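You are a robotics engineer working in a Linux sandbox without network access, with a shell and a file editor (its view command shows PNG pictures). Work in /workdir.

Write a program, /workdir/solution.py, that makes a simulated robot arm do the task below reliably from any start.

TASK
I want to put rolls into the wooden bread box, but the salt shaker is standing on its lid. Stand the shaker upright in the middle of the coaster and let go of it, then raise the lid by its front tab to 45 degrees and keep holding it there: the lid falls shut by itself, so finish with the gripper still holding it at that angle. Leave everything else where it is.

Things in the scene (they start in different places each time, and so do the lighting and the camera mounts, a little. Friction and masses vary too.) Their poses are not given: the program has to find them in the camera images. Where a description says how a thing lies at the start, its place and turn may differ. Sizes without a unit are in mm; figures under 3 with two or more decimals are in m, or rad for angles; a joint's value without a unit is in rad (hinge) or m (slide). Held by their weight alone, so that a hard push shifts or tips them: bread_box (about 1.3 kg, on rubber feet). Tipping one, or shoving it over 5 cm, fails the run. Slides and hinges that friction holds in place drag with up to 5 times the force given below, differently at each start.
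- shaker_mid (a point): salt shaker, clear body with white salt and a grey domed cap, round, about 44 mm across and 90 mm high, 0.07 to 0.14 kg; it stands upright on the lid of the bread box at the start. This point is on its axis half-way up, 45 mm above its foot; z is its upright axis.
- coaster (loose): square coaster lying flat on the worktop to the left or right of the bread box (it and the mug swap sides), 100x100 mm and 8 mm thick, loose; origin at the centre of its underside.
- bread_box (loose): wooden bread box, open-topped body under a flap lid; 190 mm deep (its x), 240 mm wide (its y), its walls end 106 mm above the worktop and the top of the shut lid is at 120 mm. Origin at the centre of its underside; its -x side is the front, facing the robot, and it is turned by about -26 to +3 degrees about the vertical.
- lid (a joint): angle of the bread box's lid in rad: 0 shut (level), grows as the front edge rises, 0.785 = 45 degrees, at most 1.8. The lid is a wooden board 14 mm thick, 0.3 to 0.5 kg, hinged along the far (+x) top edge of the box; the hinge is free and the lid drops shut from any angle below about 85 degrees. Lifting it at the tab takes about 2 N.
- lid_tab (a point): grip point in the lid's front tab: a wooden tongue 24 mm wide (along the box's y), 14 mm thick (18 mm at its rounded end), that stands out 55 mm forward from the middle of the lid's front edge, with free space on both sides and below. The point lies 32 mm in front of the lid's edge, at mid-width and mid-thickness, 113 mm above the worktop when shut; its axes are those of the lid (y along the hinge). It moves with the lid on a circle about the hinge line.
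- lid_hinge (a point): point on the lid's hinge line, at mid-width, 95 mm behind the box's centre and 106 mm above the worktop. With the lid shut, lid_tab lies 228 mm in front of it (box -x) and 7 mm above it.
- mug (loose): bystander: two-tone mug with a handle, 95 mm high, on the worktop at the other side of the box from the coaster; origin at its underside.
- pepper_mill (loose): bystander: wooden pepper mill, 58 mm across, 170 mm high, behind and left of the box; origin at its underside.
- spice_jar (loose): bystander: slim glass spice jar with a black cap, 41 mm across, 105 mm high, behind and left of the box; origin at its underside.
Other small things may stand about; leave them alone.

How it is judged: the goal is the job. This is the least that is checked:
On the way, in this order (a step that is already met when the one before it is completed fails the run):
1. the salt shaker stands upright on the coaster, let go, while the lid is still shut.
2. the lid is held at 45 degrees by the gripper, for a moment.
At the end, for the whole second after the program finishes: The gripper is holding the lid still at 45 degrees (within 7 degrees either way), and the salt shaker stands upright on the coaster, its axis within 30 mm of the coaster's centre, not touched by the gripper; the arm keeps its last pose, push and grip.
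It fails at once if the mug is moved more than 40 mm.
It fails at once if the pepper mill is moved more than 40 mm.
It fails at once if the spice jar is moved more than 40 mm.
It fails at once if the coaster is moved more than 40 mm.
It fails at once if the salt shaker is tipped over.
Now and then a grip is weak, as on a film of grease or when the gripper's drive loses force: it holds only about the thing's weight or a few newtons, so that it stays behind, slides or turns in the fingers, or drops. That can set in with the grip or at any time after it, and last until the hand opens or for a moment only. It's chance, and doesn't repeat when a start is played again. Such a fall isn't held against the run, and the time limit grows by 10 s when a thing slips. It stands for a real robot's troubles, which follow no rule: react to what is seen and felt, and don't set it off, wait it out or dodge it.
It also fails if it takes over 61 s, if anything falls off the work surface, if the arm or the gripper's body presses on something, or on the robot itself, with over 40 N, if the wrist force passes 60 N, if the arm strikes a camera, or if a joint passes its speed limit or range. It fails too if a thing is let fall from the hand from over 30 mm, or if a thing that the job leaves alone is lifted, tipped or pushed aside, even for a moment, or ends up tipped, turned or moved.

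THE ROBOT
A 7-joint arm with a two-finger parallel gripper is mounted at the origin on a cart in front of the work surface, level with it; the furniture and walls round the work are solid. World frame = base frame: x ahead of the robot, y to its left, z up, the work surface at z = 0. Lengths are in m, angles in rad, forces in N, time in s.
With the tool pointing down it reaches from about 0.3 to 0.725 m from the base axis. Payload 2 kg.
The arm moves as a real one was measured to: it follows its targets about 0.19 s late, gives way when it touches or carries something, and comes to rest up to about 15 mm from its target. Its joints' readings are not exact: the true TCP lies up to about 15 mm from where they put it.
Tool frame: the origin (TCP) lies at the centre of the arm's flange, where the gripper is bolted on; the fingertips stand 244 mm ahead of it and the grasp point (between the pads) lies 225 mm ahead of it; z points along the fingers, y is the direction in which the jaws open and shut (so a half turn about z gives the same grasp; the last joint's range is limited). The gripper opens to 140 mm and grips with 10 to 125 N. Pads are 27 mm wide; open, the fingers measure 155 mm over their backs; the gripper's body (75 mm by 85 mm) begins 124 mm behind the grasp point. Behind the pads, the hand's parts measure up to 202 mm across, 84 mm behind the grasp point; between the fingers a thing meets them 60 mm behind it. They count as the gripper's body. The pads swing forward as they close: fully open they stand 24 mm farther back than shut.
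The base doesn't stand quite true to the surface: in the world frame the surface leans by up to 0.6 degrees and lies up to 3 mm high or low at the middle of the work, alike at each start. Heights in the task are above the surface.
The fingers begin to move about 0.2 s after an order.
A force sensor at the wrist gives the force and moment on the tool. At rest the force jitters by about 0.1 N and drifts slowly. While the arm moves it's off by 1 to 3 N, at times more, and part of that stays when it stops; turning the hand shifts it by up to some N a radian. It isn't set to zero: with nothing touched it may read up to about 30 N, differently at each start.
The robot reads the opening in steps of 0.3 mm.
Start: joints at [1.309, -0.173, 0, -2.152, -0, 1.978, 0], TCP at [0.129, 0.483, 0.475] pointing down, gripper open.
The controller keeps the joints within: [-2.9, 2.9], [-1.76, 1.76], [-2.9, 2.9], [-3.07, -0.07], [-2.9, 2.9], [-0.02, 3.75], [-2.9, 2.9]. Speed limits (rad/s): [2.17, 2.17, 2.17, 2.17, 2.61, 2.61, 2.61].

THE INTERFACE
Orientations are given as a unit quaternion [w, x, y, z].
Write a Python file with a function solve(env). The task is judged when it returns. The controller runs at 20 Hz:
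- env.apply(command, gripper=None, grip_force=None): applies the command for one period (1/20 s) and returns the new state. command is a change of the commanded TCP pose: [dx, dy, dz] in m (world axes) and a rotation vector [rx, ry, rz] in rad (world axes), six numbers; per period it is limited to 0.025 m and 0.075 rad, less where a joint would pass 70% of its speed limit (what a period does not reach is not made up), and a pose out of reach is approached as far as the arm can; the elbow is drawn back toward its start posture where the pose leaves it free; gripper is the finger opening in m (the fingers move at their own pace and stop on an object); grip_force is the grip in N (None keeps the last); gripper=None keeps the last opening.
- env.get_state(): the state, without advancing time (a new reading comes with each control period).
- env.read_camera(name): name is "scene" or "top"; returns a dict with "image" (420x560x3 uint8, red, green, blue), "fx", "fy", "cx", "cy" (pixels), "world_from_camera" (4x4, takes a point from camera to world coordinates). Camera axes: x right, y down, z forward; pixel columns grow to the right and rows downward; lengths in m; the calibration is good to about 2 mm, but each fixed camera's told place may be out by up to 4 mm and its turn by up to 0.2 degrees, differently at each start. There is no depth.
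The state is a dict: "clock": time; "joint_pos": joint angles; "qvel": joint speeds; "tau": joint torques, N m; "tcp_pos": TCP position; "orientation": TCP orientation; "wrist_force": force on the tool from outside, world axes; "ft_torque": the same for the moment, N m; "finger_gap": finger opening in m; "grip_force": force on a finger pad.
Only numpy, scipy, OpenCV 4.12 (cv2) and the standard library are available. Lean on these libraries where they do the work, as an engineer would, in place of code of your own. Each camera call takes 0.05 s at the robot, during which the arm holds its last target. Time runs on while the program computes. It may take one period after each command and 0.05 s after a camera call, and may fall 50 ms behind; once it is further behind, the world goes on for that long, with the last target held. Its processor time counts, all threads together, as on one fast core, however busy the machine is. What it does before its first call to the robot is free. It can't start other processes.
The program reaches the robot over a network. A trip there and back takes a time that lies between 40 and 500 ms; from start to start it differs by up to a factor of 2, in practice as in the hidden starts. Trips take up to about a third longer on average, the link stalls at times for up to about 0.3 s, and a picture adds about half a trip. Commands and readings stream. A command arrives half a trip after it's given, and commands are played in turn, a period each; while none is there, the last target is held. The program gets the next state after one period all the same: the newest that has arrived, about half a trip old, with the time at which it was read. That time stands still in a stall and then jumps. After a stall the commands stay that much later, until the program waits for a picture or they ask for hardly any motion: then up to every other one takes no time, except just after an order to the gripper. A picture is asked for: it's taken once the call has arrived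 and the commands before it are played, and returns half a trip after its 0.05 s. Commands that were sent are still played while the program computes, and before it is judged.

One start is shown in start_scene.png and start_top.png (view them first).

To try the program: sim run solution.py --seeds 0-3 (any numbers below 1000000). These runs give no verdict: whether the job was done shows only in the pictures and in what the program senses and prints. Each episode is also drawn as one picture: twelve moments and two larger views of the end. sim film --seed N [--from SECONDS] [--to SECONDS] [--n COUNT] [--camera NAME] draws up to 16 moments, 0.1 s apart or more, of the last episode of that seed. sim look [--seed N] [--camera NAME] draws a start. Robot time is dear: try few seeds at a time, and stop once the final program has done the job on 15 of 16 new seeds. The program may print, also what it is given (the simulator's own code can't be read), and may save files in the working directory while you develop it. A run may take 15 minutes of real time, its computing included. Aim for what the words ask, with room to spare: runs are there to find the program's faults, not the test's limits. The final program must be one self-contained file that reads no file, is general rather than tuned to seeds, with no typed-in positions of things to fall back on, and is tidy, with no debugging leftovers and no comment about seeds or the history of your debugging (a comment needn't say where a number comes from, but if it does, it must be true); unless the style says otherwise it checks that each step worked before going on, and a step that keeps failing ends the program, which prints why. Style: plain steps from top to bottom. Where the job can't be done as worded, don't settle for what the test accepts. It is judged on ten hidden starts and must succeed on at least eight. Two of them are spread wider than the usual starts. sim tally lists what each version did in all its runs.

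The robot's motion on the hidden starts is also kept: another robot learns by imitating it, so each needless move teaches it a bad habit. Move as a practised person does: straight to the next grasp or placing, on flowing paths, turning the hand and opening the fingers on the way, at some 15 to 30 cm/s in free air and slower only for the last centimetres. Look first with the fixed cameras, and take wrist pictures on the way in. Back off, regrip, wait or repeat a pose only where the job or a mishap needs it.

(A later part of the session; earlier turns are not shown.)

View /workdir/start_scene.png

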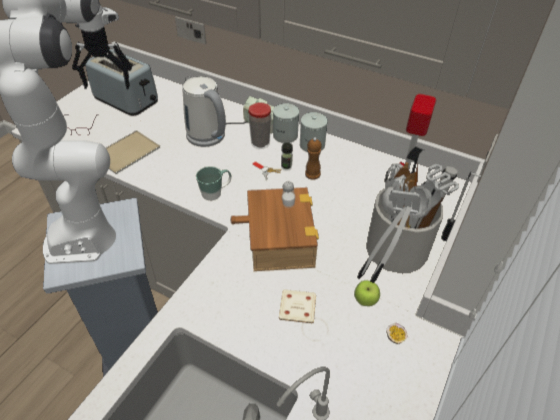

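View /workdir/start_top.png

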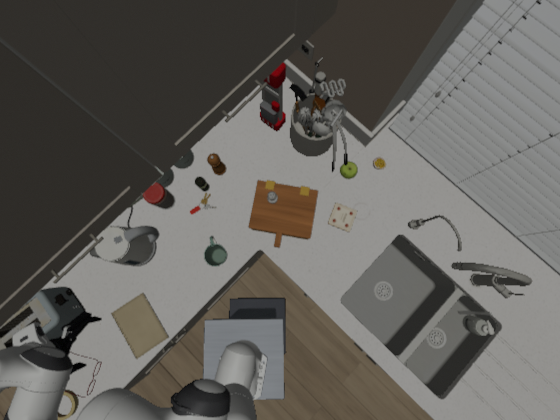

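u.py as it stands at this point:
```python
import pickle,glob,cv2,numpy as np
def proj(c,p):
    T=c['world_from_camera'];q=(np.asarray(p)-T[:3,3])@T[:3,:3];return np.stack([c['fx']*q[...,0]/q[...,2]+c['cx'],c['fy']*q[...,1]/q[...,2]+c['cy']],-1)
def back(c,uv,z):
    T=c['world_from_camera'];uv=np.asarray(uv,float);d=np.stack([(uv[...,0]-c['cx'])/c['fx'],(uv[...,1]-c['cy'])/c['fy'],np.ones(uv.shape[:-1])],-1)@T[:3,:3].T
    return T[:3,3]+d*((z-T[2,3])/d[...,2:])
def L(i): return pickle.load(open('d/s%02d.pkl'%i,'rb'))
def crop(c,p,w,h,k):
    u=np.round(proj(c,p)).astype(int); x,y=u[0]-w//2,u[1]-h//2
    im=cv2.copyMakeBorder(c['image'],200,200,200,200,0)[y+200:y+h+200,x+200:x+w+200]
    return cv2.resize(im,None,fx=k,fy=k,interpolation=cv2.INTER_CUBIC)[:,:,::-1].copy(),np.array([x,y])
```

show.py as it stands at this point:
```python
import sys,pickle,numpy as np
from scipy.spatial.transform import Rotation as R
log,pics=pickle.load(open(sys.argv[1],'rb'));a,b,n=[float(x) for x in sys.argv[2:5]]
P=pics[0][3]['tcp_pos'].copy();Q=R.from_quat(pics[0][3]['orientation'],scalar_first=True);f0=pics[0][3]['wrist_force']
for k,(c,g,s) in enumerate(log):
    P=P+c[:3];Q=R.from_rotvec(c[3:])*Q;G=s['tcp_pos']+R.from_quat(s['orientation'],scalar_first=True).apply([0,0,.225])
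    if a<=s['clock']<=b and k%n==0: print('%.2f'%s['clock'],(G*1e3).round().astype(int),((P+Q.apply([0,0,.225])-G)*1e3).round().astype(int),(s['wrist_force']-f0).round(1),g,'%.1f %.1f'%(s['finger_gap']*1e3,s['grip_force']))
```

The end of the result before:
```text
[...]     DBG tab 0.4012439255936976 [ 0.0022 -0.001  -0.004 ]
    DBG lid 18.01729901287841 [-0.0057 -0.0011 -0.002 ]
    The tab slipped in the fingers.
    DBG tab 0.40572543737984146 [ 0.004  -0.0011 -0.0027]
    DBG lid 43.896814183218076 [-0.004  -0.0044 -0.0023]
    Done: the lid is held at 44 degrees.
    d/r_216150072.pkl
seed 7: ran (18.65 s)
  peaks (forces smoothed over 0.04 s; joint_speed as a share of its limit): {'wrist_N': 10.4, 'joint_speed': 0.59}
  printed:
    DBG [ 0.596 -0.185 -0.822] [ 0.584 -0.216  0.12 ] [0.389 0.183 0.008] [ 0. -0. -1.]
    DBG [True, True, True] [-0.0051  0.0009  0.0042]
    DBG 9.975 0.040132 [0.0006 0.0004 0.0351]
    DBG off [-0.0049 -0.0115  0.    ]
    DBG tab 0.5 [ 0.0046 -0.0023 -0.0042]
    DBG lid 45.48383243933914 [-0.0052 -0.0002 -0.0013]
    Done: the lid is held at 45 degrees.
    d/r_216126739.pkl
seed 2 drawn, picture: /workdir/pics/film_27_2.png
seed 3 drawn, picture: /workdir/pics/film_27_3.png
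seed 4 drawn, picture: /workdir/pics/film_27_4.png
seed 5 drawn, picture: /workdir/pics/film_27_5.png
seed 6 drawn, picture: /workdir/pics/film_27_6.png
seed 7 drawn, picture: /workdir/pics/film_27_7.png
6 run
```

```bash
cd /workdir; cat > ov.py <<'E'
from u import *
import work as W, sys
class Fake:
    def __init__(s,pics): s.p=iter(pics)
    def read_camera(s,n): return dict(next(s.p)[2])
def load(f):
    log,pics=pickle.load(open(f,'rb'));C=W.Cameras(Fake(pics))
    return log,[(n,k,dict(C.first[n],image=c['image']),s) for n,k,c,s in pics],C
def over(c,p,w,k,shape):
    im,o=crop(c,p,w,w,k)
    for q in shape: cv2.polylines(im,[cv2.convexHull(((proj(c,q)-o+.5)*k-.5).round().astype(np.int32))],True,(255,0,0),1)
    return im
if __name__=='__main__':
  rows=[]
  for f in ('216037722','216056596','216150072','216126739'):
    log,pics,C=load('d/r_%s.pkl'%f);b=C.box
    foot=W.find_shaker_on_lid(C.first['top'],C.first['scene'],b);co=W.find_coaster(C.first.values(),b)
    print(((W.find_coaster([C.first['scene']],b)-co)*1e3).round(1))
    s=W.standing_shaker(pics[4][2],W.without_shaker(C.first['scene'],foot),co)
    row=[over(pics[4][2],co+[0,0,.04],60,8,W.shaker_shape(s)),over(pics[1][2],foot+[0,0,.04],60,8,W.shaker_shape(foot))]
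    for j in (5,-1):
        a=W.lid_angle(pics[j][2],b);row.append(over(pics[j][2],[b[0],b[1],.15],160,3,W.box_shape(b,a)))
    rows.append(np.hstack(row))
  cv2.imwrite('z.png',np.vstack(rows))
E
python3 ov.py; python3 show.py d/r_216056596.pkl 11 23 3;echo;  python3 show.py d/r_216150072.pkl 12.5 19 3
```

View /workdir/z.png

```text
[-1.2 -6.  -0. ]
[-2.6 -6.4  0. ]
[-1. -8.  0.]
[ 1.5 -1.3  0. ]
11.09 [413  63 184] [  1 -39   2] [0.2 1.9 0.6] 0.08 79.9 0.0
11.24 [415  40 185] [  0 -38   1] [-1.2  1.7 -0.1] 0.08 79.9 0.0
11.39 [417  18 185] [  2 -31  -5] [-1.1  2.6 -1.4] 0.08 79.9 0.0
11.54 [419  -1 183] [  4 -16 -18] [ 0.1  3.2 -1.3] 0.08 79.9 0.0
11.69 [421 -12 176] [  7  -6 -28] [0.3 2.3 0.1] 0.08 79.9 0.0
11.84 [424 -16 163] [  9  -4 -32] [-0.1  1.6 -0. ] 0.08 79.9 0.0
11.99 [429 -17 145] [  9  -3 -27] [1.3 1.9 0.4] 0.08 79.9 0.0
12.14 [433 -18 129] [  7  -2 -15] [ 0.9  2.  -0.5] 0.08 79.9 0.0
12.29 [434 -19 117] [ 6 -2 -2] [ 0.4  2.5 -1.8] 0.08 79.9 0.0
12.44 [434 -18 112] [ 8 -2  3] [ 0.2  2.7 -0.7] 0.08 79.9 0.0
12.59 [436 -19 113] [ 8 -2  2] [ 0.5  3.  -0.5] 0.08 79.9 0.0
12.74 [438 -19 115] [ 7 -2  0] [ 0.1  2.5 -0.2] 0.0 79.9 0.0
12.89 [439 -19 115] [ 6 -2 -2] [ 0.7  2.6 -0.3] 0.0 79.0 0.0
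13.04 [440 -19 114] [ 6 -2 -1] [ 0.7  2.3 -0.3] 0.0 43.0 0.0
13.19 [440 -19 114] [ 6 -1 -1] [-8.5  4.4  7. ] 0.0 22.8 38.8
13.34 [440 -19 114] [ 6 -1  0] [-8.5  4.8  7.2] 0.0 22.8 38.8
13.49 [440 -19 114] [ 6 -1  8] [-7.3  4.4  6.7] 0.0 22.8 38.8
13.64 [440 -19 115] [ 8 -2 26] [-0.8  4.7 -2.5] 0.0 22.8 39.1
13.79 [440 -20 127] [11 -2 35] [-0.1  2.3 -3. ] 0.0 22.8 39.2
13.94 [443 -22 149] [14 -1 33] [ 3.3  2.6 -5.7] 0.0 22.8 39.3
14.09 [445 -24 169] [19 -1 32] [ 5.5  4.5 -6.1] 0.0 22.8 39.2
14.24 [451 -27 188] [22 -1 33] [ 3.5  1.3 -5.4] 0.0 22.8 39.2
14.39 [458 -30 206] [25  0 32] [ 3.7  0.8 -5.4] 0.0 22.8 39.2
14.54 [467 -33 224] [28 -1 31] [ 1.8  0.3 -4.4] 0.0 22.8 39.3
14.69 [477 -36 241] [29 -1 27] [ 1.5  1.2 -6.1] 0.0 22.8 39.3
14.84 [488 -39 255] [22  2 17] [ 2.4  0.3 -3.2] 0.0 22.8 39.4
14.99 [496 -42 264] [14  4  9] [-1.4  0.8  0.6] 0.0 22.8 39.7
15.14 [500 -43 268] [10  5  5] [-1.3  0.6 -0.1] 0.0 22.8 39.7
15.40 [502 -43 269] [9 6 3] [-1.9  0.1 -0.1] 0.0 22.8 39.7
15.55 [502 -43 270] [6 6 0] [-2.1  0.4 -0.1] 0.0 22.8 39.7
15.70 [501 -43 269] [ -4   9 -12] [-2.1  0.2  1.3] 0.0 22.8 39.8
15.85 [499 -42 265] [-14  12 -24] [-5.3 -1.4  6. ] 0.0 22.8 39.9
16.00 [494 -41 253] [-20  13 -30] [-5.3 -2.5  3.8] 0.0 22.8 39.8
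16.15 [486 -38 236] [-21  13 -32] [-5.5 -0.9  4. ] 0.0 22.8 39.9
16.30 [476 -35 217] [-18  11 -32] [-6.  -1.3  2.9] 0.0 22.8 39.9
16.45 [467 -32 196] [-15  10 -32] [-5.3  0.8  3.9] 0.0 22.8 40.0
16.60 [460 -29 175] [-12   8 -31] [-4.4 -2.5  2.7] 0.0 22.8 40.0
16.75 [456 -26 152] [ -9   6 -28] [-4.7  1.5  2.4] 0.0 22.8 40.0
16.90 [449 -23 130] [ -3   2 -16] [-9.   4.5  5.8] 0.0 22.8 40.2
17.05 [440 -19 113] [ 6 -2  0] [-20.1   4.4  30. ] 0.0 22.8 43.1
17.20 [440 -18 114] [ 5 -2  4] [-4.1  3.2  6.8] 0.06 22.8 40.5
17.35 [441 -18 114] [-2  0 25] [1.1 2.9 0.5] 0.06 34.8 0.0
17.50 [444 -19 121] [-15   3  50] [ 1.4  2.9 -0.8] 0.06 60.0 0.0
17.65 [441 -19 141] [-18   5  43] [ 1.8  0.9 -0.8] 0.06 60.0 0.0
17.80 [436 -19 170] [-16   5  15] [0.8 2.4 2.7] 0.06 60.0 0.0
18.07 [430 -17 187] [-13   5  -4] [0.5 2.3 0.3] 0.06 60.0 0.0
18.22 [427 -17 184] [-11   6  -8] [ 0.8  1.6 -1. ] 0.06 60.0 0.0
18.37 [423 -16 180] [ -4   6 -19] [ 1.   1.7 -1. ] 0.06 60.0 0.0
18.52 [419 -16 172] [  5   5 -28] [0.  1.9 0.2] 0.06 60.0 0.0
18.67 [421 -14 159] [ 10   2 -31] [-0.7  3.6 -0.2] 0.06 60.0 0.0
18.82 [425 -12 142] [ 11  -2 -27] [-0.1  2.6 -1.7] 0.06 60.0 0.0
18.97 [430 -10 126] [  9  -5 -13] [ 1.1  1.9 -0. ] 0.06 60.0 0.0
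19.12 [431 -11 114] [10 -5 -1] [-0.1  2.  -2.2] 0.06 60.0 0.0
19.27 [433 -13 110] [10 -6  3] [ 0.5  2.  -1. ] 0.06 60.0 0.0
19.42 [437 -14 112] [ 8 -6  2] [-0.1  2.2 -0.6] 0.06 60.0 0.0
19.57 [440 -15 114] [ 6 -6  0] [ 0.3  2.6 -0.2] 0.0 60.0 0.0
19.72 [441 -16 115] [ 5 -5 -1] [ 0.2  2.5 -0.3] 0.0 59.1 0.0
19.87 [442 -18 114] [ 5 -4 -1] [-10.9   4.6  11.2] 0.0 23.4 16.9
20.02 [442 -18 114] [ 4 -3 -1] [-3.1  5.5  3.6] 0.0 22.8 39.2
20.17 [442 -18 114] [ 5 -4  4] [-3.1  5.5  3.6] 0.0 22.8 39.2
20.32 [442 -18 115] [ 6 -4 20] [ 0.4  4.9 -2.4] 0.0 22.8 38.9
20.47 [442 -19 122] [ 9 -4 33] [-0.8  5.2 -1.3] 0.0 22.8 39.1
20.62 [444 -21 142] [12 -3 34] [ 4.3  3.5 -4. ] 0.0 22.8 39.2
20.77 [446 -24 163] [16 -2 32] [ 4.   2.9 -5.9] 0.0 22.8 39.3
20.92 [451 -26 182] [19 -1 33] [ 2.7  1.4 -6.6] 0.0 22.8 39.3
21.07 [458 -29 200] [23 -1 33] [ 3.5  1.6 -5.6] 0.0 22.8 39.3
21.22 [466 -32 218] [26 -1 32] [ 3.4  1.5 -6.1] 0.0 22.8 39.4
21.37 [475 -35 235] [28 -1 30] [ 3.3  1.9 -4.9] 0.0 22.8 39.4
21.52 [486 -39 251] [24  0 22] [ 1.3  1.4 -4.3] 0.0 22.8 39.5
21.67 [496 -42 262] [15  3 12] [ 0.4  1.5 -0.5] 0.0 22.8 39.8
21.82 [501 -43 267] [10  4  6] [-1.4  1.2  0.7] 0.0 22.8 39.9
22.08 [503 -44 269] [8 5 4] [-1.7  1.2 -0. ] 0.0 22.8 39.9

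12.64 [ 443 -107  140] [ 15   0 -23] [ 1.1 -4.1  1.4] 0.08 79.9 0.0
12.79 [ 448 -107  124] [14  2 -7] [-0.8 -2.9  0.5] 0.08 79.9 0.0
12.94 [ 453 -106  116] [12  1  1] [ 1.1 -2.5  0.5] 0.08 79.9 0.0
13.09 [ 458 -104  116] [ 9 -1  2] [ 1.3 -2.7  0.4] 0.08 79.9 0.0
13.24 [ 462 -103  118] [ 6 -2 -1] [ 1.2 -2.7  0.5] 0.08 79.9 0.0
13.39 [ 463 -102  118] [ 5 -3 -3] [ 0.8 -2.7  0.5] 0.08 79.9 0.0
13.54 [ 464 -102  117] [ 5 -4 -4] [ 0.6 -2.4  0.6] 0.0 79.9 0.0
13.69 [ 464 -103  115] [ 5 -5 -3] [ 0.8 -2.9  0.4] 0.0 67.9 0.0
13.84 [ 464 -105  113] [ 5 -3 -1] [ 0.9 -2.8  1.3] 0.0 30.7 0.0
13.99 [ 464 -106  113] [ 5 -2 -1] [-3.8  0.4  5.3] 0.0 22.8 38.9
14.14 [ 464 -106  113] [ 5 -2  1] [-3.4  0.1  3.9] 0.0 22.8 38.8
14.29 [ 464 -106  113] [ 6 -2 14] [-1.6 -0.2  1.1] 0.0 22.8 38.8
14.44 [ 464 -106  116] [ 8 -3 31] [-2.8  0.2  0.1] 0.0 22.8 39.1
14.59 [ 464 -107  129] [12 -3 38] [-2.2 -1.7  1.6] 0.0 22.8 39.0
14.74 [ 467 -110  154] [15 -3 33] [ 4.2 -5.8 -4.3] 0.0 22.8 39.1
14.89 [ 469 -112  175] [21 -4 31] [ 2.1 -4.1 -4.8] 0.0 22.8 39.1
15.04 [ 473 -114  194] [25 -5 32] [ 1.6 -5.  -4.3] 0.0 22.8 39.2
15.19 [ 480 -117  212] [29 -6 31] [ 3.3 -4.  -7. ] 0.0 22.8 39.2
15.34 [ 489 -121  229] [32 -7 29] [ 2.  -5.  -5.6] 0.0 22.8 39.3
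15.49 [ 499 -125  246] [30 -6 23] [ 1.4 -4.9 -7.2] 0.0 22.8 39.3
15.64 [ 510 -130  258] [21 -2 13] [-0.1 -2.1 -3.3] 0.0 22.8 39.6
15.79 [ 517 -132  265] [15  0  7] [-1.9 -3.4  0.7] 0.0 22.8 39.9
15.94 [ 519 -133  267] [12  1  4] [-3.4 -2.8 -0.7] 0.0 22.8 39.8
16.21 [ 520 -134  268] [11  2  3] [-3.3 -2.9 -1.1] 0.0 22.8 39.6
16.36 [ 520 -134  268] [ 6  4 -3] [-4.3 -2.3  0.2] 0.0 22.8 39.7
16.51 [ 519 -133  267] [ -5   8 -17] [-5.1 -1.7  3.6] 0.0 22.8 39.8
16.66 [ 518 -132  259] [-15  11 -26] [-5.2 -4.9  3.1] 0.0 22.8 39.8
16.81 [ 514 -130  244] [-21  13 -29] [-5.4 -2.7  1.3] 0.0 22.8 39.8
16.96 [ 506 -126  225] [-21  12 -29] [-5.6 -3.8  3.4] 0.0 22.8 39.9
17.05 [ 500 -123  213] [-22  12 -37] [-6.4 -4.9  2.2] 0.0 22.8 40.0
17.26 [ 487 -117  186] [-13   8 -30] [-5.9 -1.   2.3] 0.0 22.8 40.2
17.41 [ 479 -114  179] [ -8   5 -43] [-5.1  0.5  3. ] 0.0 22.8 40.2
17.56 [ 477 -112  162] [ -8   4 -43] [-3.3 -1.4  1.9] 0.0 22.8 40.1
17.71 [ 476 -110  139] [ -7   2 -26] [-6.5  1.7  4.9] 0.0 22.8 40.4
17.86 [ 469 -106  119] [-1 -2 -6] [-7.1  0.6  3.7] 0.06 22.8 40.2
18.01 [ 466 -104  113] [-2 -3  8] [ 3.2 -2.9 -3. ] 0.06 22.8 39.3
18.16 [ 466 -104  112] [-13   1  35] [-3.1 -1.   6.5] 0.06 22.8 40.6
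18.31 [ 467 -104  114] [-25   5  60] [ 0.5 -2.4 -0.1] 0.06 51.2 0.0
18.46 [ 466 -107  126] [-28   9  55] [ 1.3 -2.2 -1.1] 0.06 60.0 0.0
18.61 [ 457 -107  152] [-22  10  29] [ 2.1 -2.   0.5] 0.06 60.0 0.0
```

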